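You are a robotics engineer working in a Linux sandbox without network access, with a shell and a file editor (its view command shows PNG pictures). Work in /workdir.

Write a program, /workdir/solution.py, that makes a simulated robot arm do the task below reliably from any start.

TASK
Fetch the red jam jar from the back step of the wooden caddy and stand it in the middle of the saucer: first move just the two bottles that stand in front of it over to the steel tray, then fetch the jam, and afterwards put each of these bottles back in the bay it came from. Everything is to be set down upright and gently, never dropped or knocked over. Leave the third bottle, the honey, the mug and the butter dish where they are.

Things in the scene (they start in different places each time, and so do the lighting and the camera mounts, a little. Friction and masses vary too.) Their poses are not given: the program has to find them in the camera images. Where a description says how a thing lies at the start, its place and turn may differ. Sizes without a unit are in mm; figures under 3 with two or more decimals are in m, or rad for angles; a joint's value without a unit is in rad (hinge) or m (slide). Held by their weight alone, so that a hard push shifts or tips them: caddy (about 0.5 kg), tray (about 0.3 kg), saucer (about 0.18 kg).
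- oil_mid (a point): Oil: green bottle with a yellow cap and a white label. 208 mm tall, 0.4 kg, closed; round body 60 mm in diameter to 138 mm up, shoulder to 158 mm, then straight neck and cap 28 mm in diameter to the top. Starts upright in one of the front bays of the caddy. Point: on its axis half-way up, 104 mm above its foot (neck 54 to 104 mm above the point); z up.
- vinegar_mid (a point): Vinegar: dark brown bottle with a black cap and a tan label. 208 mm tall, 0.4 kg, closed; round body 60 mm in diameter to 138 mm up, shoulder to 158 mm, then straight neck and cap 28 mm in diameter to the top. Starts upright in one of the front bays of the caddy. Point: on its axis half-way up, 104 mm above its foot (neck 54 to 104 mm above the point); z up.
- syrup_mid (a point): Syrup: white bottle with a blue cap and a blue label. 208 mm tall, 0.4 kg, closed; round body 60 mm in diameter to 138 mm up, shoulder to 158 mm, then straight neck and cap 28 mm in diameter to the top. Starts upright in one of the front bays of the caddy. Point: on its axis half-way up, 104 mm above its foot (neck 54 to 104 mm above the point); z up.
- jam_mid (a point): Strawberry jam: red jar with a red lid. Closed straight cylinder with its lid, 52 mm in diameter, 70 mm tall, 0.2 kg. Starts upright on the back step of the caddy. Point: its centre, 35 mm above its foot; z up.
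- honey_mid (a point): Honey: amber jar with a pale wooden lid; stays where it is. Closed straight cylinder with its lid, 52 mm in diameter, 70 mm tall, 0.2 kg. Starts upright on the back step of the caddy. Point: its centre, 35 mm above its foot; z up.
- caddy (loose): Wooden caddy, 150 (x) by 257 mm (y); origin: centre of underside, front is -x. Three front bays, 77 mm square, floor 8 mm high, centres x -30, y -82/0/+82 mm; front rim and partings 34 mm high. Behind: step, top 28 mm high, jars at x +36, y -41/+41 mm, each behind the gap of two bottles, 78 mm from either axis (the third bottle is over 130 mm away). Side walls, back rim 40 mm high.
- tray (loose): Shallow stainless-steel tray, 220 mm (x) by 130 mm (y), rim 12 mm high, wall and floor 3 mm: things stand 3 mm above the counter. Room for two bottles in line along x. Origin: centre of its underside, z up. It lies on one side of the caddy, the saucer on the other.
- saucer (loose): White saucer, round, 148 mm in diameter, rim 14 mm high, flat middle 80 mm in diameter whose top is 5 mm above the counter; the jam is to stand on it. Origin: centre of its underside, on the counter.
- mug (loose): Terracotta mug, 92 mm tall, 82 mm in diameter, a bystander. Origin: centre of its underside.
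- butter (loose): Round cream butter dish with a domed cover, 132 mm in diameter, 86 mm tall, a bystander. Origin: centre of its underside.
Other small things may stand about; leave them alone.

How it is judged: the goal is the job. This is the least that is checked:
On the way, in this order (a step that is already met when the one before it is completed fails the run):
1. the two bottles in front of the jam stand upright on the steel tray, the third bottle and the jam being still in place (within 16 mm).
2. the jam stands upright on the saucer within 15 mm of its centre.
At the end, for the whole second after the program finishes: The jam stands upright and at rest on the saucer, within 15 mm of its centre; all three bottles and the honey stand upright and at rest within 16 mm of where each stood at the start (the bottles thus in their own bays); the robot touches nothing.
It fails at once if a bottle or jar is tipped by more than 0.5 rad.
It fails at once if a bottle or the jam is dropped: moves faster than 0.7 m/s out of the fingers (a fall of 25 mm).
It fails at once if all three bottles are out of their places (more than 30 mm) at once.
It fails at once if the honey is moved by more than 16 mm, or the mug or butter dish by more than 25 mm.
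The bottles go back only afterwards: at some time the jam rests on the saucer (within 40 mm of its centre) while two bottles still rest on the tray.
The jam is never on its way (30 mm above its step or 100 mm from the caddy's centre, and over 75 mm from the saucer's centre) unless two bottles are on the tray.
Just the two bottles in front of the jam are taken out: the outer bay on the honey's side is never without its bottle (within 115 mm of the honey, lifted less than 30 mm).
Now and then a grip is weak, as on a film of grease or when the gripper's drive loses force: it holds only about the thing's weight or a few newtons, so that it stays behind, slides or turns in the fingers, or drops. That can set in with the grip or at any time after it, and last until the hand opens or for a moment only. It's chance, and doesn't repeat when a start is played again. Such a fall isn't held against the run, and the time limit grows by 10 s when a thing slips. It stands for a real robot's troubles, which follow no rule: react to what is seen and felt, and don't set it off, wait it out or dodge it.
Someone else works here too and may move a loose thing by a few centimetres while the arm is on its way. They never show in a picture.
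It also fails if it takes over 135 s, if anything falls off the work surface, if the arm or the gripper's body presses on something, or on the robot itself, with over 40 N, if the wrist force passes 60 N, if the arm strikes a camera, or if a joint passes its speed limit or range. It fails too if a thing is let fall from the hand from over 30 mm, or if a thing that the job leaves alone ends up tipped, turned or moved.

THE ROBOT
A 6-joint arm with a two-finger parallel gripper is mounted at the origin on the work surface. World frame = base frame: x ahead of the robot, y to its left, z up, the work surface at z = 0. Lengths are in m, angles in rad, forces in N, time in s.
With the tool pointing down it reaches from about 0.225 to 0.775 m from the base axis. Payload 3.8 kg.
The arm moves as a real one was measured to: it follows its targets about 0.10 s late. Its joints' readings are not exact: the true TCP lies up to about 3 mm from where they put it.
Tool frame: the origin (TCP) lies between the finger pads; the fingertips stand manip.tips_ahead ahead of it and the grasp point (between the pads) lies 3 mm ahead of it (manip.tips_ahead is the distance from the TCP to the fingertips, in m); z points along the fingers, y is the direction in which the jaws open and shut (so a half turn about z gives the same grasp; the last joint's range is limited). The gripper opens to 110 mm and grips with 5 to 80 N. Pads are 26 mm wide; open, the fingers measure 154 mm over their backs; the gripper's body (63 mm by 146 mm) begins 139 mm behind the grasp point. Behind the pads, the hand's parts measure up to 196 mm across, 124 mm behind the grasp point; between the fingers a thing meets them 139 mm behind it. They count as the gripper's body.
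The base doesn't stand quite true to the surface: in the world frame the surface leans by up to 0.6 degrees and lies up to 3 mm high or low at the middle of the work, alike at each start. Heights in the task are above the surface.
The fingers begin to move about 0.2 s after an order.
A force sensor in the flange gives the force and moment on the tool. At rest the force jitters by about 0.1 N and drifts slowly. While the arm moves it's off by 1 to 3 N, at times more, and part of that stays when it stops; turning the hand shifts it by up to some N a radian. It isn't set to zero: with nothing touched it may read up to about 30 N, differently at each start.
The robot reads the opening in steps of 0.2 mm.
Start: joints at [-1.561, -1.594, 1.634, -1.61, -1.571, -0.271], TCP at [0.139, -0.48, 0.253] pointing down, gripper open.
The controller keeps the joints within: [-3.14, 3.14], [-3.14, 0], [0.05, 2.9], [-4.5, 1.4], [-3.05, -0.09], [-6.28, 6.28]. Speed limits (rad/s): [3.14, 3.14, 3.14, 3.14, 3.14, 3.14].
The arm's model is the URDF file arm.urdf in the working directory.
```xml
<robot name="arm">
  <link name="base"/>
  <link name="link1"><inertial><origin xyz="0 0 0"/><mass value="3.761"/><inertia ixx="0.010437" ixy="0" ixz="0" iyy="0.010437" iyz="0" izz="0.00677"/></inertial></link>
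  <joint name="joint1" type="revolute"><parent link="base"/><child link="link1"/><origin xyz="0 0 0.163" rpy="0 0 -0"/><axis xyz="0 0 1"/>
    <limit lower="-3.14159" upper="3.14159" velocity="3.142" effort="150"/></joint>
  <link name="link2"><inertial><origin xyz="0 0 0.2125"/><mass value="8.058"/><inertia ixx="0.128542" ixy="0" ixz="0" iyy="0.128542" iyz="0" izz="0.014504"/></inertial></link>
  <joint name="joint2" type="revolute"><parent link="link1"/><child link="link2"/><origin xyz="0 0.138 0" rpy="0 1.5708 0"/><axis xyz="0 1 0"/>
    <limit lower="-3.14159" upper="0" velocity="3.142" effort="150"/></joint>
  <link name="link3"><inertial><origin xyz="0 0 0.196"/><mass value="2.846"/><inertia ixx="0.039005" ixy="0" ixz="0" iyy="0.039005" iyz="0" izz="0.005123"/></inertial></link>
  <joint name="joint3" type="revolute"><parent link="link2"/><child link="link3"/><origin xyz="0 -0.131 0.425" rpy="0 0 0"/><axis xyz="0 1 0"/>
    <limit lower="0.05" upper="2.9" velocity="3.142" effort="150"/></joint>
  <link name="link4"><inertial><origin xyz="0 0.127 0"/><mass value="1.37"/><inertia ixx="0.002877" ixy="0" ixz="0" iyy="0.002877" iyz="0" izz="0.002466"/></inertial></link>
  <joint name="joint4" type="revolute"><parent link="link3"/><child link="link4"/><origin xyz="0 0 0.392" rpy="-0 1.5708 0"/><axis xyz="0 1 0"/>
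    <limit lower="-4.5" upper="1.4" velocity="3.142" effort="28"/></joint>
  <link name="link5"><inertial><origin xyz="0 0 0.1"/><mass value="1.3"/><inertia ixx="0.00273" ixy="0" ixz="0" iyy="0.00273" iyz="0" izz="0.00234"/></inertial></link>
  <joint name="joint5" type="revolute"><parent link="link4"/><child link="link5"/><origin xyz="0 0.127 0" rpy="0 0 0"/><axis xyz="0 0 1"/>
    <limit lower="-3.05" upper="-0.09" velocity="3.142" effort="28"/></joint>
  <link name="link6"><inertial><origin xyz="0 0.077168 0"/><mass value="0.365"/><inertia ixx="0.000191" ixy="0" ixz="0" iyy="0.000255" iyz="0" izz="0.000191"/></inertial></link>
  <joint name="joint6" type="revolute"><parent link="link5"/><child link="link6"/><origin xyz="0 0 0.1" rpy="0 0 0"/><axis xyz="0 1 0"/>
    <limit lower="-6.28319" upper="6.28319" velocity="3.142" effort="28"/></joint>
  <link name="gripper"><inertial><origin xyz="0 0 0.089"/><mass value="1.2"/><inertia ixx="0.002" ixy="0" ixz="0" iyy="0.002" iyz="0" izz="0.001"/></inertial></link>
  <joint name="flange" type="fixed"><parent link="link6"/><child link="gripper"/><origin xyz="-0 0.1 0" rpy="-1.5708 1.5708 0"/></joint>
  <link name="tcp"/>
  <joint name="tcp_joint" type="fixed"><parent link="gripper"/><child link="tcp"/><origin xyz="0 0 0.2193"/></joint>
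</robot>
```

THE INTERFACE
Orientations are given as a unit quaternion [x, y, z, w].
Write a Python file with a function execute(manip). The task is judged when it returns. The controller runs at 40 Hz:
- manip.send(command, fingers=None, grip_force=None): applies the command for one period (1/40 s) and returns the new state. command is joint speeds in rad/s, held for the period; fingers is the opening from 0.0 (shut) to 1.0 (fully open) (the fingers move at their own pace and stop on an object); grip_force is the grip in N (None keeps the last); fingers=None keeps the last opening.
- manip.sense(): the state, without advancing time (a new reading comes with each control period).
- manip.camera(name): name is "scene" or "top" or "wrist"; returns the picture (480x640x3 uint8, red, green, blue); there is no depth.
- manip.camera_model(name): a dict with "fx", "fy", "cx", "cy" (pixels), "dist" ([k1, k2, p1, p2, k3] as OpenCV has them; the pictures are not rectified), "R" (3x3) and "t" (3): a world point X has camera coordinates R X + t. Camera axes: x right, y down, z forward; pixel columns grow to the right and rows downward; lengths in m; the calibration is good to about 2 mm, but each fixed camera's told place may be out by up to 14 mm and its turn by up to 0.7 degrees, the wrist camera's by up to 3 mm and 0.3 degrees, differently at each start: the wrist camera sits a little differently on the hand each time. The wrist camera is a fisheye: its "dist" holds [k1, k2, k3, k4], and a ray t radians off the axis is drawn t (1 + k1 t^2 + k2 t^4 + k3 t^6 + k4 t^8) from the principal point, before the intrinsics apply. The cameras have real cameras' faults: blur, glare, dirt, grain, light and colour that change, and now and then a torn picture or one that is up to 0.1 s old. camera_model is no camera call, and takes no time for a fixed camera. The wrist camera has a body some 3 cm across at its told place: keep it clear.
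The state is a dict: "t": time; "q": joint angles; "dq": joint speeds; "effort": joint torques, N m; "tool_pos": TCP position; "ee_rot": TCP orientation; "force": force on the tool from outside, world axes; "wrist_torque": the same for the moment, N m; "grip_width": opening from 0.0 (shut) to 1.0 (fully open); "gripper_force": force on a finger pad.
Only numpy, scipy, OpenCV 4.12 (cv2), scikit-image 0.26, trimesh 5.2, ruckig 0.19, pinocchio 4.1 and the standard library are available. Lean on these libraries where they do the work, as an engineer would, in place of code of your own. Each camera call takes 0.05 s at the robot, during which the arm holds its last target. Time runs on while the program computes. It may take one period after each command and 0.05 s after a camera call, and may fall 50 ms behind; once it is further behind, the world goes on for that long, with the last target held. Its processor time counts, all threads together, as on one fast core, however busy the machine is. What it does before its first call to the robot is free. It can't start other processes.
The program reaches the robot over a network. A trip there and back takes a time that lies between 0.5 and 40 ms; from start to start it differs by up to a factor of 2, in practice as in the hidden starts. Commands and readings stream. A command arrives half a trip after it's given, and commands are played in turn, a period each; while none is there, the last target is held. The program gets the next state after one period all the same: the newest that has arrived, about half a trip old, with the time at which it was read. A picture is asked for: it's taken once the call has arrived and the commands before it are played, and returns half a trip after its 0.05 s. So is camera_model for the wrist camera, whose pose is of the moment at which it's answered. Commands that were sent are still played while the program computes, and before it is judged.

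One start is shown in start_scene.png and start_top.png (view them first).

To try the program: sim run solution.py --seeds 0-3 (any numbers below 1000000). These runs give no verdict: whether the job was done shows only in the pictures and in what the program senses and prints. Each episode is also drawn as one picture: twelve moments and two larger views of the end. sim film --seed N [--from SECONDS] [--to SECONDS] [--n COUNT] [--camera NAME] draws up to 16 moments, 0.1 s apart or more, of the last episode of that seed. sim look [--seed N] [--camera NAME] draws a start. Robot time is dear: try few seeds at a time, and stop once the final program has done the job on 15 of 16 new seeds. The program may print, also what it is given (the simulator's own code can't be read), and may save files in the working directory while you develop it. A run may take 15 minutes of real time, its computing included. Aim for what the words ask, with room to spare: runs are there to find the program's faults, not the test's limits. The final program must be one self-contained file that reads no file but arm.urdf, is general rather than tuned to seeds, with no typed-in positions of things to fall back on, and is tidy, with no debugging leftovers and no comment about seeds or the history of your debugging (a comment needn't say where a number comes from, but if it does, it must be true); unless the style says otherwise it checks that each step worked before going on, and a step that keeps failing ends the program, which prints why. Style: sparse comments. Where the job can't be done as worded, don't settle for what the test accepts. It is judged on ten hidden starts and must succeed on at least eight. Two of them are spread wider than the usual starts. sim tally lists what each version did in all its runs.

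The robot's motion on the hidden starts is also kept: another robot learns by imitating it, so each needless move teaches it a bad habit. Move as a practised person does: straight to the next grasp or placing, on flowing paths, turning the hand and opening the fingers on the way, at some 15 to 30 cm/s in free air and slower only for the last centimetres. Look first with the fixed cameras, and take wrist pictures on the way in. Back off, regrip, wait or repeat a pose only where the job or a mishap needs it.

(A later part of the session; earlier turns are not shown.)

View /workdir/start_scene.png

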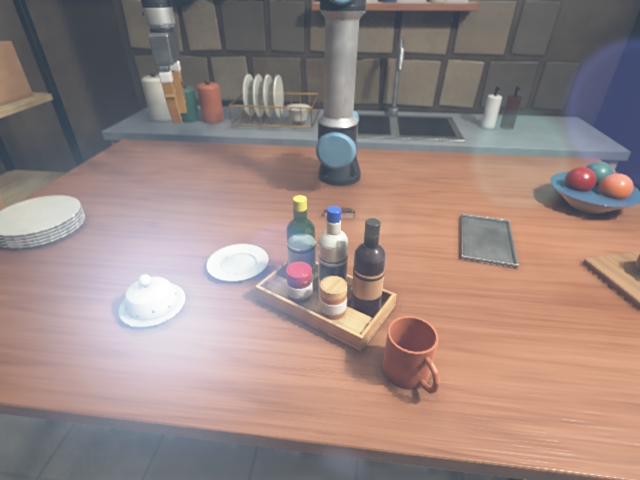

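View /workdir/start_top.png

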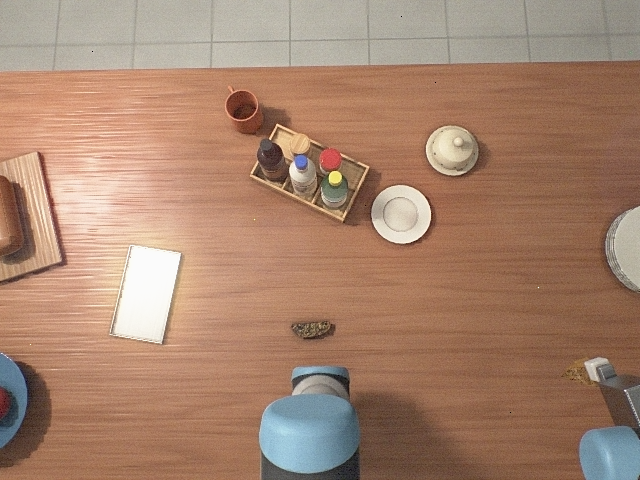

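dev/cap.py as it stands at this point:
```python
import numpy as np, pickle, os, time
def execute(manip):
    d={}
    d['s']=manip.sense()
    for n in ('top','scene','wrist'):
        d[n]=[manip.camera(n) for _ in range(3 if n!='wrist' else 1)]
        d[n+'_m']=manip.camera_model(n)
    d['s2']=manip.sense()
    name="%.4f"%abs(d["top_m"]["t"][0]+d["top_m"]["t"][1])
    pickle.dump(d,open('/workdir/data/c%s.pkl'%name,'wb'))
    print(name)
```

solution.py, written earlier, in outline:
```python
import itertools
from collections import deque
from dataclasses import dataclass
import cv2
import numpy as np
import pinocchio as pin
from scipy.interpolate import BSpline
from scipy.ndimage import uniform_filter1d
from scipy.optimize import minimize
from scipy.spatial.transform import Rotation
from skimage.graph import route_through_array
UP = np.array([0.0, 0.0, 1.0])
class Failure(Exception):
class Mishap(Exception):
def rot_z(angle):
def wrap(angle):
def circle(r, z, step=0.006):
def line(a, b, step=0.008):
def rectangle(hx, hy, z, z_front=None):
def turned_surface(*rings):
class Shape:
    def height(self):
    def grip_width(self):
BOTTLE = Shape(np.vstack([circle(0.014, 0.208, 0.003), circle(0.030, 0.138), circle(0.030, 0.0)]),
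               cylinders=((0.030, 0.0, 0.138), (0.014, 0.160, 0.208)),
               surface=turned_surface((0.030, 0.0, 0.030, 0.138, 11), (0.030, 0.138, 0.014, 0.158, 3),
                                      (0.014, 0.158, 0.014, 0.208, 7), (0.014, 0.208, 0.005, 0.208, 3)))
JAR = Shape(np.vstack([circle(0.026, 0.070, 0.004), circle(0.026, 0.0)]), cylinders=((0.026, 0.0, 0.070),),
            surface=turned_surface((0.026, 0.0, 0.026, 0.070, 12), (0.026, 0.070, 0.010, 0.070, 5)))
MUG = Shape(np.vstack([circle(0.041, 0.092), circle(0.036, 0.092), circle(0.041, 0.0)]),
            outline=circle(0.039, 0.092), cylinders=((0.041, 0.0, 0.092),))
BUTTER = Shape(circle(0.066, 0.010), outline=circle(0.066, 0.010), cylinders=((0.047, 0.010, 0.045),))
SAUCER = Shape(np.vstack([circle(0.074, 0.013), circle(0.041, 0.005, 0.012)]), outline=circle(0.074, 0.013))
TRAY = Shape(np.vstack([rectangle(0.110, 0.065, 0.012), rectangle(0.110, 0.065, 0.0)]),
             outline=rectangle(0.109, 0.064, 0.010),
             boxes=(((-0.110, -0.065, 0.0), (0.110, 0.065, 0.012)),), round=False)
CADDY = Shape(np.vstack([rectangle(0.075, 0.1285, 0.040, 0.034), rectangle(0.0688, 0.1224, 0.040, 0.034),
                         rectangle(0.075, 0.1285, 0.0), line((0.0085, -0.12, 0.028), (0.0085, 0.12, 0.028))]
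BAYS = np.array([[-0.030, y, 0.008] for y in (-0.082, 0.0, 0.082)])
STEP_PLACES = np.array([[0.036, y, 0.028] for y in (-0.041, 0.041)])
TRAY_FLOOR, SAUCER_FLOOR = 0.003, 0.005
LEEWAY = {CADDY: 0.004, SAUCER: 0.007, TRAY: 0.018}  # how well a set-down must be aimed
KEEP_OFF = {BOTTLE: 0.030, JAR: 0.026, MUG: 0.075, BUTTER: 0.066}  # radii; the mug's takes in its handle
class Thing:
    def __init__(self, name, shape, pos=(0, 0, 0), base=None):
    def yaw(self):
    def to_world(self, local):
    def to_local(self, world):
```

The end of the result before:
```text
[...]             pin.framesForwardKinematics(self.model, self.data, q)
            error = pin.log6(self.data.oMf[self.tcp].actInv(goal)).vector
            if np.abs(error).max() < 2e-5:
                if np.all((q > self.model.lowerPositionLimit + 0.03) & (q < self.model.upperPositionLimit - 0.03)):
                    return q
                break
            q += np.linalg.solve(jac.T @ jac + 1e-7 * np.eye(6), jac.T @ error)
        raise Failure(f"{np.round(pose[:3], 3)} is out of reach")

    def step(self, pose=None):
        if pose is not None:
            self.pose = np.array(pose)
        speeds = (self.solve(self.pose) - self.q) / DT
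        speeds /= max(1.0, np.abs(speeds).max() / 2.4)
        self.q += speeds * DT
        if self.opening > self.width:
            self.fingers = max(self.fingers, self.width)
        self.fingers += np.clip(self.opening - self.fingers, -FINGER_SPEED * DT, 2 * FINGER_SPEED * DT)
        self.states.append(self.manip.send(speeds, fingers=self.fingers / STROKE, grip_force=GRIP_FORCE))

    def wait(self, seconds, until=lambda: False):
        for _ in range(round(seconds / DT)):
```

```bash
cd /workdir && sed -n 620,1200p solution.py
```

View /workdir/pics/look_6.png

View /workdir/pics/look_7.png

```text
        for _ in range(round(seconds / DT)):
            if until():
                break
            self.step()
        return until()

    def move(self, end, speed):
        path = Path(straight(self.pose[:3], end), self.pose[3:], speed)
        while path.left > 0:
            self.step(path.advance())

    def halt(self):
        """Stop where the arm really is, rather than where its target has run ahead to."""
        self.step(np.r_[self.state["tool_pos"], self.pose[3:]])

    def hand_parts(self):
        """Convex pieces of the hand, in the tool frame."""
        inner = self.width / 2 - 0.002
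        parts = [corners_of((-0.028, 0.032), (-0.073, 0, 0.073), (-0.136, -0.16))]
        for side in (-1, 1):
            tip = corners_of((-0.016, 0.016), side * (inner + np.array([0, 0.008])), (0.025,))
            root = corners_of((-0.017, 0.017), side * (inner + np.array([0, 0.048])), (-0.075, -0.125))
            parts.append(np.vstack([tip, root]))
        return parts

    def view(self, name):
        """A picture, with the tool's pose in it and how far the tool may have drifted since, if it is stale."""
        image = self.manip.camera(name)
        self.states.append(self.manip.sense())
        pos, rot = self.tool(ago=PICTURE_TIME)
        if name == "wrist":
            turn = self.mount[0] @ rot.T
            view = View(image, dict(self.lens, R=turn, t=self.mount[1] - turn @ pos), fisheye=True)
        else:
            view = View(image, self.manip.camera_model(name))
            view.displace(-self.camera_error[name])
        view.tool, view.drift = (pos, rot), (pos - self.tool(ago=PICTURE_TIME + STALEST)[0])[:2]
        return view.find_edges([pos + part @ rot.T for part in self.hand_parts()])


# ---------------------------------------------------------------- the job

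GRASP_DEPTH = 0.023    # TCP below a thing's top
FINGER_GAP = 0.032     # opening beyond a thing's width
# A carried foot clears the caddy's walls, and is elsewhere so low that a slipping thing lands within the fingers.
OVER_CADDY, OVER_COUNTER = 0.056, 0.027
FREE_SPEED, CARRY_SPEEDS, TOUCH_SPEED = 0.29, (0.22, 0.16), 0.017
LIGHTER_FORCE, TOUCH_FORCE, BUMP_FORCE = 2.2, 4.0, 11.0
SLOW_ZONE, OVERTRAVEL = 0.007, 0.010
TRAY_PLACES = 0.050
TRIES = 5


def grasp_point(thing):
    return thing.to_world(UP * (thing.shape.height - GRASP_DEPTH))


class Grip:
    """How a thing sits in the fingers: its grasp point in the tool frame, and its swing about the jaws' axis."""

    def __init__(self, thing, view, jaw_middle):
        """`view` is a wrist picture taken right after closing, while the thing's height is still known."""
        self.thing, self.slid = thing, 0.0
        self.lifted = self.troubled = False
        pos, rot = view.tool
        self.read(pos, rot)
        self.point[1] = jaw_middle
        self.pose_thing(pos, rot)
        axes = np.c_[rot.T[:2], np.zeros((2, 3))]
        if align(view, [thing], [thing], thing.pos, axes, [grid((0.004, 0.001), (0.005, 0.001))], [0.003, 0.003]).good:
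            self.read(pos, rot)
        self.pose_thing(pos, rot)
        local, normals = np.hsplit(thing.shape.surface, 2)
        points = thing.to_world(local)
        shown = (((thing.to_local(view.eye) - local) * normals).sum(1) > 0) & view.sees(view.project(points))
        shown &= ~thing.hides(points, view.eye)
        self.marks = local[shown] - UP * (thing.shape.height - GRASP_DEPTH)
        self.looks = self.pattern(view.colours(points[shown]))[0]

    @staticmethod
    def pattern(colours):
        values = ((colours - colours.mean(1, keepdims=True)) * (1, 2, 2)).reshape(len(colours), -1)
        return values / (np.linalg.norm(values, axis=1, keepdims=True) + 1e-6)

    def read(self, pos, rot):
        down = -rot.T @ self.thing.rot[:, 2]
        self.point, self.swing = rot.T @ (grasp_point(self.thing) - pos), np.arctan2(down[0], down[2])

    def pose_thing(self, pos, rot):
        thing = self.thing
        thing.rot = rot @ tool_down(0.0, -self.swing).T
        thing.pos = pos + rot @ self.point - thing.rot[:, 2] * (thing.shape.height - GRASP_DEPTH)

    def tool_pose(self, foot, yaw):
        """The tool pose that stands the thing upright at `foot`."""
        above = foot + UP * (self.thing.shape.height - GRASP_DEPTH)
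        return np.r_[above - tool_down(yaw, -self.swing) @ self.point, yaw, -self.swing]

    def check(self, view):
        """Take in a slide, if that explains the thing's looks clearly better than none."""
        pos, rot = view.tool
        slides = np.arange(-22, 23) * 0.002
        points = self.marks @ tool_down(0.0, -self.swing) + self.point + np.outer(slides, UP)[:, None]
        cost = 1 - self.pattern(view.colours(pos + points @ rot.T)) @ self.looks
        best = np.where(self.slid + slides > -0.012, cost, np.inf).argmin()
        if abs(slides[best]) > 0.003 and cost[best] < 0.7 * cost[len(cost) // 2] - 0.01:
            self.point[2] += slides[best]
            self.slid += slides[best]
        self.pose_thing(pos, rot)


class Job:
    def __init__(self, manip):
        self.arm = Arm(manip)
        self.tips = manip.tips_ahead
        self.grip = None
        self.calibrated = False
        self.jaw_middle = 0.0  # where the wrist camera sees it, along the tool's y
        for _ in range(3):
            missing = self.survey()
            if not missing:
                return
        raise Failure(f"the fixed cameras do not show the {missing}")

    # -------- seeing

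    def survey(self):
        """Find everything with the fixed cameras; returns the name of what is missing, if anything."""
        errors = self.arm.camera_error
        views = {name: self.arm.view(name) for name in errors}
        self.caddy, self.tray, self.saucer = Thing("caddy", CADDY), Thing("tray", TRAY), Thing("saucer", SAUCER)
        self.bottles = [Thing("bottle", BOTTLE, bay, self.caddy) for bay in BAYS]
        jars = [Thing("jar", JAR, place, self.caddy) for place in STEP_PLACES]
        self.scene = self.bottles + jars
        bystanders = Thing("butter", BUTTER), Thing("mug", MUG)
        x, y = np.meshgrid(AREA_X, AREA_Y, indexing="ij")
        free = (np.hypot(x, y) > 0.22) & (np.hypot(x, y) < 0.94)
        for thing in (self.caddy, self.tray, self.saucer, *bystanders):
            offsets = search_counter(views.values(), thing, self.scene + [thing], free)
            if offsets is None:
                if thing in bystanders:
                    continue
                return thing.name
            self.scene.append(thing)
            free &= np.hypot(x - thing.pos[0], y - thing.pos[1]) > 0.11
            if thing is self.caddy:
                for name, offset in zip(views, offsets):
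                    errors[name] += offset
                    views[name].displace(-offset)
        lid = circle(0.015, JAR.height)[:, :3]
        redness = [sum(np.median(view.colours(jar.to_world(lid))[..., 1]) for view in views.values()) for jar in jars]
        if np.ptp(redness) < 12:
            return "jam"
        side = int(np.argmax(redness))
        self.jam = jars[side]
        self.jam.name = "jam"
        self.blocking = sorted((side, side + 1), key=lambda i: np.linalg.norm(self.bottles[i].pos - self.tray.pos))
        far = -np.copysign(TRAY_PLACES, self.tray.to_local(self.caddy.pos)[0])
        self.tray_places = {self.bottles[i]: [x, 0, TRAY_FLOOR] for i, x in zip(self.blocking, (far, -far))}
        # Jaws across the row of bottles; the wrist camera on the honey's side, where it sees most of the caddy.
        self.half_turn = 0.0 if side else np.pi
        return None

    def calibrate(self, wrist_view):
        """Tie the fixed cameras, and what only they have seen, to the caddy as the wrist camera sees it."""
        for thing in group_of(self.caddy, self.scene)[1:]:
            locate(wrist_view, thing, self.scene, 0.009)
        pos, yaw = self.caddy.pos.copy(), self.caddy.yaw
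        self.calibrated = locate(self.arm.view("scene"), self.caddy, self.scene, 0.035).good
        error = self.caddy.pos - pos
        place_group(self.caddy, self.scene, pos, yaw)
        for offset in self.arm.camera_error.values():
            offset += error
        for thing in self.scene:
            if thing.shape in (TRAY, SAUCER, MUG, BUTTER) and np.isinf(thing.doubt):
                thing.pos = thing.pos - error

    def track(self, view, thing):
        """Update a caddy, tray or saucer. A shift that a stale picture or a fixed camera's error would explain
        is put down to the view, not to the thing."""
        pos, yaw = thing.pos.copy(), thing.yaw
        if not locate(view, thing, self.scene, 0.065).good:
            return False
        shift, drift = thing.pos - pos, np.r_[view.drift, 0]
        doubt = np.linalg.norm(drift) if view.fisheye else np.inf
        if not view.fisheye:
            error = shift * (np.linalg.norm(shift) < (0.008 if thing is self.caddy else 0.018))
        elif doubt > max(thing.doubt, 0.002):
            error = np.clip(shift @ drift / doubt ** 2, 0, 1) * drift
            if np.linalg.norm(shift - error) < 0.003 + 0.2 * doubt:
                error = shift
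        else:
            error = np.zeros(3)
        if np.array_equal(error, shift):
            place_group(thing, self.scene, pos, yaw)
        else:
            place_group(thing, self.scene, thing.pos - error, thing.yaw)
            thing.doubt = doubt
        view.displace(-error)
        return True

    def look(self, camera, base, thing=None):
        """One picture of a base and of a thing on it. Tells whether the one that matters was found.
        The fixed cameras are too far off to do more than confirm a bottle or jar."""
        view = self.arm.view(camera)
        if self.grip:
            self.grip.pose_thing(*view.tool)
            if view.fisheye:
                self.grip.check(view)
        found = base is None or self.track(view, base)
        if thing is None or not (found or view.fisheye):
            return found
        pos, rot = thing.pos.copy(), thing.rot.copy()
        if view.fisheye:
            match = locate(view, thing, self.scene, 0.033)
            if thing.rot[2, 2] < 0.999:
                match = fit_lean(view, thing, self.scene)
            if match.good and (match.in_sight > 0.6 or np.linalg.norm(thing.pos - pos) < 0.005):
                return True
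            confirmed = False
        else:
            match = locate(view, thing, self.scene, 0.006)
            confirmed = match.score > 0.42 and match.in_sight > 0.4
        thing.pos, thing.rot = pos, rot
        return confirmed

    def see(self, base, thing=None):
        """Look until they are found; tells whether that took one picture only."""
        for count, camera in enumerate(("wrist", "wrist", "top", "scene") * 2):
            if self.look(camera, base, thing):
                return count == 0
        raise Failure(f"no camera shows the {(thing or base).name} any more")

    def behind_fingers(self, base):
        pos, rot = self.arm.tool()
        return self.grip is not None and (base.pos - pos) @ rot[:, 0] > 0.075

    def lies_over(self, base, points, margin=0.0):
        local = np.abs(base.to_local(points)[..., :2])
        if base is self.saucer:
            return np.linalg.norm(local, axis=-1) < 0.074 + margin
        return np.linalg.norm(np.maximum(local - base.shape.boxes[0][1][:2], 0), axis=-1) <= margin

    def support_under(self, thing):
        """What lies under a thing's foot, and how high."""
        if self.lies_over(self.caddy, thing.pos):
            return self.caddy, BAYS[0, 2] if self.caddy.to_local(thing.pos)[0] < -0.01 else STEP_PLACES[0, 2]
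        for base, floor in ((self.tray, TRAY_FLOOR), (self.saucer, SAUCER_FLOOR)):
            if self.lies_over(base, thing.pos):
                return base, floor
        return None, 0.0

    def over_bare_counter(self, margin):
        self.grip.pose_thing(*self.arm.tool())
        thing = self.grip.thing
        return not any(self.lies_over(base, thing.pos, KEEP_OFF[thing.shape] + margin)
                       for base in (self.caddy, self.tray, self.saucer))

    # -------- moving

    def approach(self, path, gate, base, thing, goal, stop):
        """Run a path whose end follows `goal()` as the target comes into view. It is aimed for good before
        index `gate`, where the hand or its load gets between things. Returns what `stop()` says, if anything."""
        aim, by = goal(), gate - 20
        early = gate - 125 if base and gate > 175 else np.inf
        looks = [gate - 17, gate - 7, gate - 1] if gate > 17 else []
        while path.left > 0:
            self.arm.step(path.advance())
            if reason := stop():
                self.arm.halt()
                return reason
            if early <= path.at < gate - 35 and not self.behind_fingers(base):
                self.look("wrist", base)
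                early = np.inf
            elif looks and path.at >= looks[0]:
                looks.pop(0)
                if not self.see(base, thing):
                    path.speed = 0.0
                if base is None or base.doubt <= min(LEEWAY[base.shape], 0.010):
                    looks = []
                by = looks[0] - 2 if looks else gate
            if not np.allclose(goal(), aim):
                path.bend(goal() - aim, by)
                aim = goal()
        return None

    def plan_reach(self, thing, end):
        """Straight across to above `end`, over whatever stands on the way, and down. Returns points and gate."""
        start = self.arm.pose[:3]
        if np.linalg.norm((end - start)[:2]) < 0.02 and start[2] < end[2] + GRASP_DEPTH + self.tips:
            return straight(start, end), 0
        route = np.linspace(start[:2], end[:2], 40)
        s, floor = arc_length(route), np.zeros(len(route))
        for other in self.scene:
            for radius, _, top in other.shape.cylinders:
                near = np.linalg.norm(route - other.pos[:2], axis=1) < radius + 0.085
                floor[near] = np.maximum(floor[near], other.pos[2] + top + self.tips + 0.035)
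        gate_z = end[2] + GRASP_DEPTH + self.tips + 0.008
        floor[0], floor[-1] = max(floor[0], start[2]), max(floor[-1], gate_z + 0.055)
        points = flight(route, [(0, start[2]), *upper_hull(np.c_[s, floor]), (s[-1], end[2])], 0.035, 0.04)
        return points, np.flatnonzero(points[:, 2] > gate_z)[-1]

    def plan_carry(self, thing, base, end):
        """Up, low across and round whatever stands on the way, and down. Returns points and gate."""
        start = self.arm.pose[:3]
        route = np.linspace(start[:2], end[:2], 10)
        if np.linalg.norm((end - start)[:2]) > 0.04:
            others = [other for other in self.scene if other.shape.cylinders and other is not thing]
            centres = np.array([other.pos[:2] for other in others])
            # The jam is held so low that the fingers, and beside a bottle the hand, need more room than it does.
            touching = np.array([KEEP_OFF[other.shape] + (KEEP_OFF[BOTTLE] if thing.shape is BOTTLE else
                                 0.066 if other.shape is BOTTLE else 0.04) for other in others])
            route = route_around(start[:2], end[:2], centres, touching + 0.035)
            gaps = np.linalg.norm(route[:, None] - centres, axis=2) - touching
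            if np.any(gaps.min(0) < np.minimum(gaps[[0, -1]].min(0) - 0.005, 0)):
                raise Failure(f"there is no clear way to the {base.name}")
        s = arc_length(route)
        near = s[self.lies_over(self.caddy, np.c_[route, 0 * s], KEEP_OFF[thing.shape] + 0.025)]
        knots, heights = np.array([0.0]), [OVER_COUNTER]
        if len(near):
            knots = np.array([near[0] - 0.1, near[0], near[-1], near[-1] + 0.1])
            heights = [OVER_COUNTER, OVER_CADDY, OVER_CADDY, OVER_COUNTER]
        stops = np.r_[0, np.unique(knots[(knots > 0.03) & (knots < s[-1] - 0.03)]), s[-1]]
        foot_to_tcp = self.grip.tool_pose(np.zeros(3), 0.0)[2]
        levels = np.interp(stops, knots, heights) + foot_to_tcp
        levels[0] = max(levels[0], start[2] + 0.003)
        points = flight(route, [(0, start[2]), *zip(stops, levels), (s[-1], end[2] - OVERTRAVEL)], 0.015, 0.012)
        rim = 0.042 if base is self.caddy else 0.015
        return points, np.flatnonzero(points[:, 2] > rim + foot_to_tcp)[-1]

    def pick(self, thing):
        arm, width = self.arm, thing.shape.grip_width
        angles = np.array([self.caddy.yaw + self.half_turn, 0.0])

        def goal():
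            return np.r_[grasp_point(thing) - self.jaw_middle * tool_down(*angles)[:, 1], angles]

        def stop():
            if path.left < 8:
                arm.opening = 0.0
            elif path.at > min(70, gate - 30):
                arm.opening = width + FINGER_GAP
            return np.linalg.norm(arm.jolt()) > BUMP_FORCE

        points, gate = self.plan_reach(thing, goal()[:3])
        index = np.arange(len(points))
        turning = ease(index / (0.8 * gate or index[-1]))[:, None]
        path = Path(points, arm.pose[3:] + turning * (angles - arm.pose[3:]),
                    np.where(index > gate - 25, 0.12, FREE_SPEED))
        if self.approach(path, gate, thing.base, thing, goal, stop):
            arm.opening = width + FINGER_GAP
            arm.move(path.poses[max(int(path.at) - 45, 0), :3], 0.1)
            self.see(thing.base, thing)
            raise Mishap("the hand bumped into something")
        arm.opening = 0.0
        self.look("wrist", thing.base, thing)
        missed = np.linalg.norm((goal() - arm.pose)[:2]) > 0.010
        if not missed:
            arm.wait(1.0, lambda: arm.firm)
            missed = abs(arm.width - width) > 0.007
        if missed or not arm.firm:
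            self.open_hand(thing)
            if missed:
                arm.move(arm.pose[:3] + 0.06 * UP, 0.15)
            self.see(thing.base, thing)
            raise Mishap("it was not between the fingers" if missed else "the fingers did not close firmly")
        view = arm.view("wrist")
        base, thing.base = thing.base, None
        self.grip = Grip(thing, view, self.jaw_middle)
        self.jaw_middle = np.clip((self.jaw_middle + self.grip.point[1]) / 2, -0.005, 0.005)
        if base and self.track(view, base) and base is self.caddy and not self.calibrated:
            self.calibrate(view)

    def felt(self, touching):
        jolt = self.arm.jolt()
        if self.arm.width < self.grip.thing.shape.grip_width - 0.009:
            return "lost"
        if touching and jolt[2] > TOUCH_FORCE:
            return "touch"
        return "bump" if np.linalg.norm(jolt) > BUMP_FORCE else None

    def carry(self, base, spot):
        """Take the held thing to `spot` on `base` until something is felt, or it is seen to slide."""
        arm, grip, start = self.arm, self.grip, self.arm.pose.copy()

        def goal():
            return grip.tool_pose(base.to_world(spot), start[3])

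        def slides():
            before = grip.slid
            self.look("wrist", None)
            return grip.slid - before > 0.005

        def stop():
            if event := self.felt(path.at > slow + 1):
                return event
            if not grip.lifted:
                grip.lifted = path.at > 22
                return "stayed" if grip.lifted and (slides() or not arm.firm) else None
            if base is self.caddy and grip.slid > 0.008 and path.at < gate:
                return "slack"
            if path.at > gate - (0 if base is self.caddy else 30):
                return None
            if grip.troubled:
                return "slack" if self.over_bare_counter(0.03) else None
            return "slack" if not arm.firm or (arm.jolt(3)[2] > LIGHTER_FORCE and slides()) else None

        points, gate = self.plan_carry(grip.thing, base, goal()[:3])
        index = np.arange(len(points))
        slow = len(points) - (SLOW_ZONE + OVERTRAVEL) / SPACING
        foot_height = points[:, 2] - grip.tool_pose(np.zeros(3), 0.0)[2]
        cruise = np.interp(foot_height, (OVER_COUNTER, OVER_CADDY), CARRY_SPEEDS)
        path = Path(points, start[3:] + ease(index / gate)[:, None] * (goal()[3:] - start[3:]),
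                    np.select([index > slow, index > gate - 12], [TOUCH_SPEED, 0.08], cruise))
        return self.approach(path, gate, base, None, goal, stop)

    def lower(self, foot):
        """Feel the way down until the held thing touches, or must be standing however far it has slid."""
        arm = self.arm
        end = self.grip.tool_pose(foot, arm.pose[3])[:3]
        arm.move(np.r_[end[:2], arm.pose[2]], 0.08)
        end[2] = min(end[2] - max(self.grip.slid, 0) - SLOW_ZONE, arm.pose[2] - SPACING)
        path = Path(straight(arm.pose[:3], end), arm.pose[3:], 1.5 * TOUCH_SPEED)
        while path.left > 0 and not self.felt(True):
            arm.step(path.advance())
        arm.halt()

    def open_hand(self, thing):
        arm = self.arm
        arm.opening = thing.shape.grip_width + FINGER_GAP
        if not arm.wait(1.5, lambda: arm.width > arm.opening - 0.012):
            raise Failure("the fingers do not open")

    def release(self):
        if self.felt(False) == "lost":
            self.recover_lost()
        grip, thing = self.grip, self.grip.thing
        grip.pose_thing(*self.arm.tool())
        self.grip, thing.rot = None, np.eye(3)
        thing.base, thing.pos[2] = self.support_under(thing)
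        self.open_hand(thing)
        if grip.troubled or grip.slid > 0.005 or abs(grip.swing) > 0.03:
            self.find_standing(thing, 0.035, 0.37)
        else:
            self.see(thing.base, thing)

    def find_standing(self, thing, reach, score_needed):
        """After a slip: watch a thing until it has stopped rocking, upright or propped on a rim."""
        last = np.full(3, np.inf)
        for _ in range(14):
            view = self.arm.view("wrist")
            thing.rot = np.eye(3)
            for radius in (reach, 0.012):
                thing.base, thing.pos[2] = self.support_under(thing)
                score = locate(view, thing, self.scene, radius).score
            upright = thing.pos.copy()
            leaning = fit_lean(view, thing, self.scene).score
            if leaning < max(score + 0.12, 0.5) or thing.rot[2, 2] < np.cos(0.45):
                thing.pos, thing.rot, leaning = upright, np.eye(3), 0.0
            if max(score, leaning) > score_needed and np.linalg.norm(grasp_point(thing) - last) < 0.0015:
                return
            last = grasp_point(thing)
            self.arm.wait(0.1)
        raise Failure(f"the {thing.name} slipped and is no longer standing")

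    def recover_lost(self):
        arm, thing = self.arm, self.grip.thing
        self.grip.pose_thing(*arm.tool(ago=0.1))
        self.grip, arm.opening = None, STROKE
        arm.move(arm.pose[:3] + 0.04 * UP, 0.15)
        self.find_standing(thing, 0.08, 0.45)
        raise Mishap("it slipped out of the fingers")

    def place(self, base, spot):
        arm, grip, thing = self.arm, self.grip, self.grip.thing
        origin = thing.pos.copy()

        def gap():
            grip.pose_thing(*arm.tool())
            return thing.pos - base.to_world(spot)

        for _ in range(TRIES):
            event = self.carry(base, spot)
            if event != "touch":
                arm.wait(0.15)
            if self.felt(False) == "lost":
                self.recover_lost()
            if event == "slack":
                self.look("wrist", None)
                grip.troubled = True
                if self.over_bare_counter(0.005):
                    origin = thing.pos * (1, 1, 0)
                elif base is self.caddy:
                    self.regrip_on_tray()
                else:
                    continue
            if event in ("stayed", "slack"):
                self.lower(origin)
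                self.release()
                raise Mishap("it slid in the fingers")
            self.see(base)
            down = event == "touch" and abs(gap()[2]) < SLOW_ZONE + 0.002
            if np.linalg.norm(gap()[:2]) > LEEWAY[base.shape] and not (down and base is self.caddy):
                continue
            if not down:
                self.lower(base.to_world(spot))
            if base is self.caddy and gap()[2] > 0.012:
                self.regrip_on_tray()
            return self.release()
        raise Failure(f"the {thing.name} does not come down on the {base.name}")

    def regrip_on_tray(self):
        """A bottle that may hang askew is not let go in a bay."""
        self.place(self.tray, self.tray_places[self.grip.thing])
        raise Mishap("it did not hang true, so it is taken afresh from the tray")

    def transfer(self, thing, base, spot, tolerance):
        for _ in range(TRIES):
            try:
                self.pick(thing)
                self.place(base, spot)
            except Mishap as mishap:
                print(f"Moving the {thing.name} to the {base.name}: {mishap}.")
            if thing.rot[2, 2] > 0.999 and np.linalg.norm(thing.pos - base.to_world(spot)) < tolerance:
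                return
        raise Failure(f"the {thing.name} is not on the {base.name} after {TRIES} tries")

    def run(self):
        for bay in self.blocking:
            self.transfer(self.bottles[bay], self.tray, self.tray_places[self.bottles[bay]], 0.024)
        self.transfer(self.jam, self.saucer, [0, 0, SAUCER_FLOOR], 0.011)
        for bay in reversed(self.blocking):
            self.transfer(self.bottles[bay], self.caddy, BAYS[bay], 0.010)
        self.arm.move(self.arm.pose[:3] + 0.08 * UP, 0.2)


def execute(manip):
    cv2.setNumThreads(1)
    cv2.cvtColor(np.zeros((2, 2, 3), np.uint8), cv2.COLOR_RGB2LAB)  # builds its tables before the clock runs
    try:
        Job(manip).run()
        print("Done: the jam is on the saucer and the bottles are back in their bays.")
    except Failure as reason:
        print(f"Stopped: {reason}.")
```

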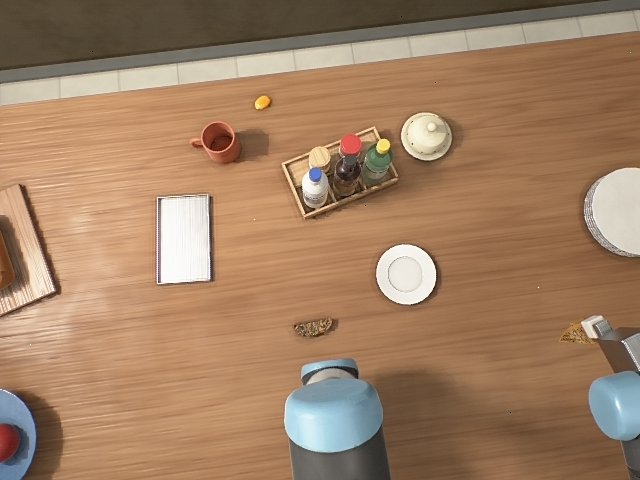

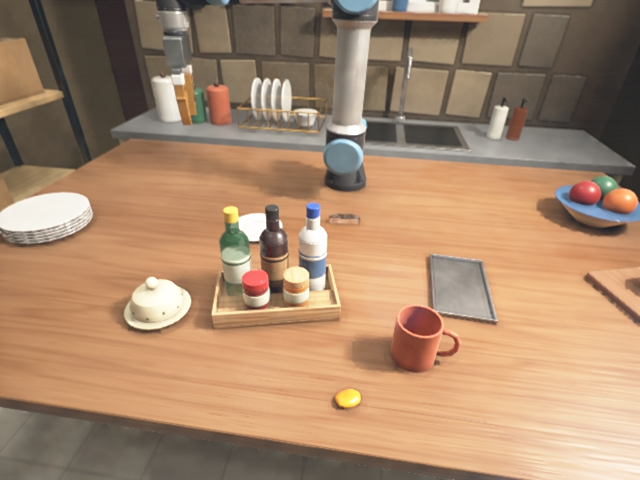

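```bash
cd /workdir && sim run dev/cap.py --seeds 1008 | tail -5; ls data/c*; cat > dev/t8.py <<'E'
import sys,pickle,glob; sys.path.insert(0,'/workdir')
import solution
from solution import *
cv2.setNumThreads(1)
d=pickle.load(open(sys.argv[1],'rb'))
for k in range(3):
    class M:
        tips_ahead=.022
        sense=lambda s:d['s2']; camera=lambda s,n:d[n][k]; camera_model=lambda s,n:d[n+'_m']
    arm=Arm(M()); views=[arm.view(n) for n in ('top','scene')]
    caddy=Thing('c',CADDY); scene=[Thing("bottle", BOTTLE, bay, caddy) for bay in BAYS]+[Thing("jar", JAR, p, caddy) for p in STEP_PLACES]+[caddy]
    x, y = np.meshgrid(AREA_X, AREA_Y, indexing="ij")
    free = (np.hypot(x, y) > 0.22) & (np.hypot(x, y) < 0.94)
    for pos,yaw in candidates(views,CADDY,free,8):
        r=[]
        for v in views:
            place_group(caddy,scene,pos,yaw); m=locate(v,caddy,scene,.035); r.append((round(m.score,2),round(m.in_sight,2),caddy.pos[:2].round(3),round(caddy.yaw,2)))
        print(k,pos.round(3),round(yaw,2),r)
E
OMP_NUM_THREADS=1 python dev/t8.py $(ls -t data/c*.pkl | head -1)
```

```text
seed 1008: ran (1.69 s)
  peaks (forces smoothed over 0.04 s; joint_speed as a share of its limit): {'wrist_N': 0.04, 'joint_speed': 0.0}
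  printed:
    0.5986
1 run
data/c0.5986.pkl
0 [0.532 0.304 0.   ] 1.45 [(0.15, 1.0, array([0.532, 0.304]), np.float64(1.45)), (0.09, 1.0, array([0.532, 0.304]), np.float64(1.45))]
0 [0.58 0.3  0.  ] 1.45 [(0.14, 1.0, array([0.58, 0.3 ]), np.float64(1.45)), (0.12, 1.0, array([0.58, 0.3 ]), np.float64(1.45))]
0 [ 0.676 -0.088  0.   ] 0.24 [(0.65, 1.0, array([ 0.665, -0.088]), np.float64(0.28)), (0.7, 1.0, array([ 0.641, -0.09 ]), np.float64(0.26))]
0 [ 0.632 -0.108  0.   ] 0.24 [(0.62, 1.0, array([ 0.664, -0.088]), np.float64(0.29)), (0.7, 1.0, array([ 0.641, -0.091]), np.float64(0.26))]
0 [0.54  0.496 0.   ] 0.12 [(0.12, 1.0, array([0.54 , 0.496]), np.float64(0.12)), (0.06, 1.0, array([0.54 , 0.496]), np.float64(0.12))]
0 [ 0.436 -0.208  0.   ] -1.33 [(0.11, 1.0, array([ 0.436, -0.208]), np.float64(-1.33)), (0.09, 1.0, array([ 0.436, -0.208]), np.float64(-1.33))]
0 [ 0.592 -0.056  0.   ] -1.33 [(0.14, 1.0, array([ 0.592, -0.056]), np.float64(-1.33)), (0.14, 1.0, array([ 0.592, -0.056]), np.float64(-1.33))]
0 [0.488 0.324 0.   ] 1.45 [(0.09, 1.0, array([0.488, 0.324]), np.float64(1.45)), (0.04, 1.0, array([0.488, 0.324]), np.float64(1.45))]
1 [0.532 0.304 0.   ] 1.45 [(0.15, 1.0, array([0.532, 0.304]), np.float64(1.45)), (0.09, 1.0, array([0.532, 0.304]), np.float64(1.45))]
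1 [0.58 0.3  0.  ] 1.45 [(0.14, 1.0, array([0.58, 0.3 ]), np.float64(1.45)), (0.12, 1.0, array([0.58, 0.3 ]), np.float64(1.45))]
1 [ 0.676 -0.088  0.   ] 0.24 [(0.65, 1.0, array([ 0.665, -0.088]), np.float64(0.28)), (0.7, 1.0, array([ 0.641, -0.09 ]), np.float64(0.26))]
1 [ 0.632 -0.108  0.   ] 0.24 [(0.62, 1.0, array([ 0.664, -0.088]), np.float64(0.29)), (0.7, 1.0, array([ 0.641, -0.091]), np.float64(0.26))]
1 [0.54  0.496 0.   ] 0.12 [(0.12, 1.0, array([0.54 , 0.496]), np.float64(0.12)), (0.07, 1.0, array([0.54 , 0.496]), np.float64(0.12))]
1 [ 0.436 -0.208  0.   ] -1.33 [(0.12, 1.0, array([ 0.436, -0.208]), np.float64(-1.33)), (0.09, 1.0, array([ 0.436, -0.208]), np.float64(-1.33))]
1 [ 0.592 -0.056  0.   ] -1.33 [(0.14, 1.0, array([ 0.592, -0.056]), np.float64(-1.33)), (0.14, 1.0, array([ 0.592, -0.056]), np.float64(-1.33))]
1 [0.488 0.324 0.   ] 1.45 [(0.09, 1.0, array([0.488, 0.324]), np.float64(1.45)), (0.05, 1.0, array([0.488, 0.324]), np.float64(1.45))]
2 [0.532 0.304 0.   ] 1.45 [(0.15, 1.0, array([0.532, 0.304]), np.float64(1.45)), (0.09, 1.0, array([0.532, 0.304]), np.float64(1.45))]
2 [0.58 0.3  0.  ] 1.45 [(0.14, 1.0, array([0.58, 0.3 ]), np.float64(1.45)), (0.12, 1.0, array([0.58, 0.3 ]), np.float64(1.45))]
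2 [ 0.676 -0.088  0.   ] 0.24 [(0.65, 1.0, array([ 0.665, -0.088]), np.float64(0.28)), (0.7, 1.0, array([ 0.641, -0.091]), np.float64(0.26))]
2 [ 0.632 -0.108  0.   ] 0.24 [(0.64, 1.0, array([ 0.665, -0.088]), np.float64(0.28)), (0.7, 1.0, array([ 0.641, -0.091]), np.float64(0.26))]
2 [0.54  0.496 0.   ] 0.12 [(0.13, 1.0, array([0.54 , 0.496]), np.float64(0.12)), (0.06, 1.0, array([0.54 , 0.496]), np.float64(0.12))]
2 [ 0.436 -0.208  0.   ] -1.33 [(0.11, 1.0, array([ 0.436, -0.208]), np.float64(-1.33)), (0.09, 1.0, array([ 0.436, -0.208]), np.float64(-1.33))]
2 [ 0.592 -0.056  0.   ] -1.33 [(0.14, 1.0, array([ 0.592, -0.056]), np.float64(-1.33)), (0.14, 1.0, array([ 0.592, -0.056]), np.float64(-1.33))]
2 [0.488 0.324 0.   ] 1.45 [(0.09, 1.0, array([0.488, 0.324]), np.float64(1.45)), (0.05, 1.0, array([0.488, 0.324]), np.float64(1.45))]
```

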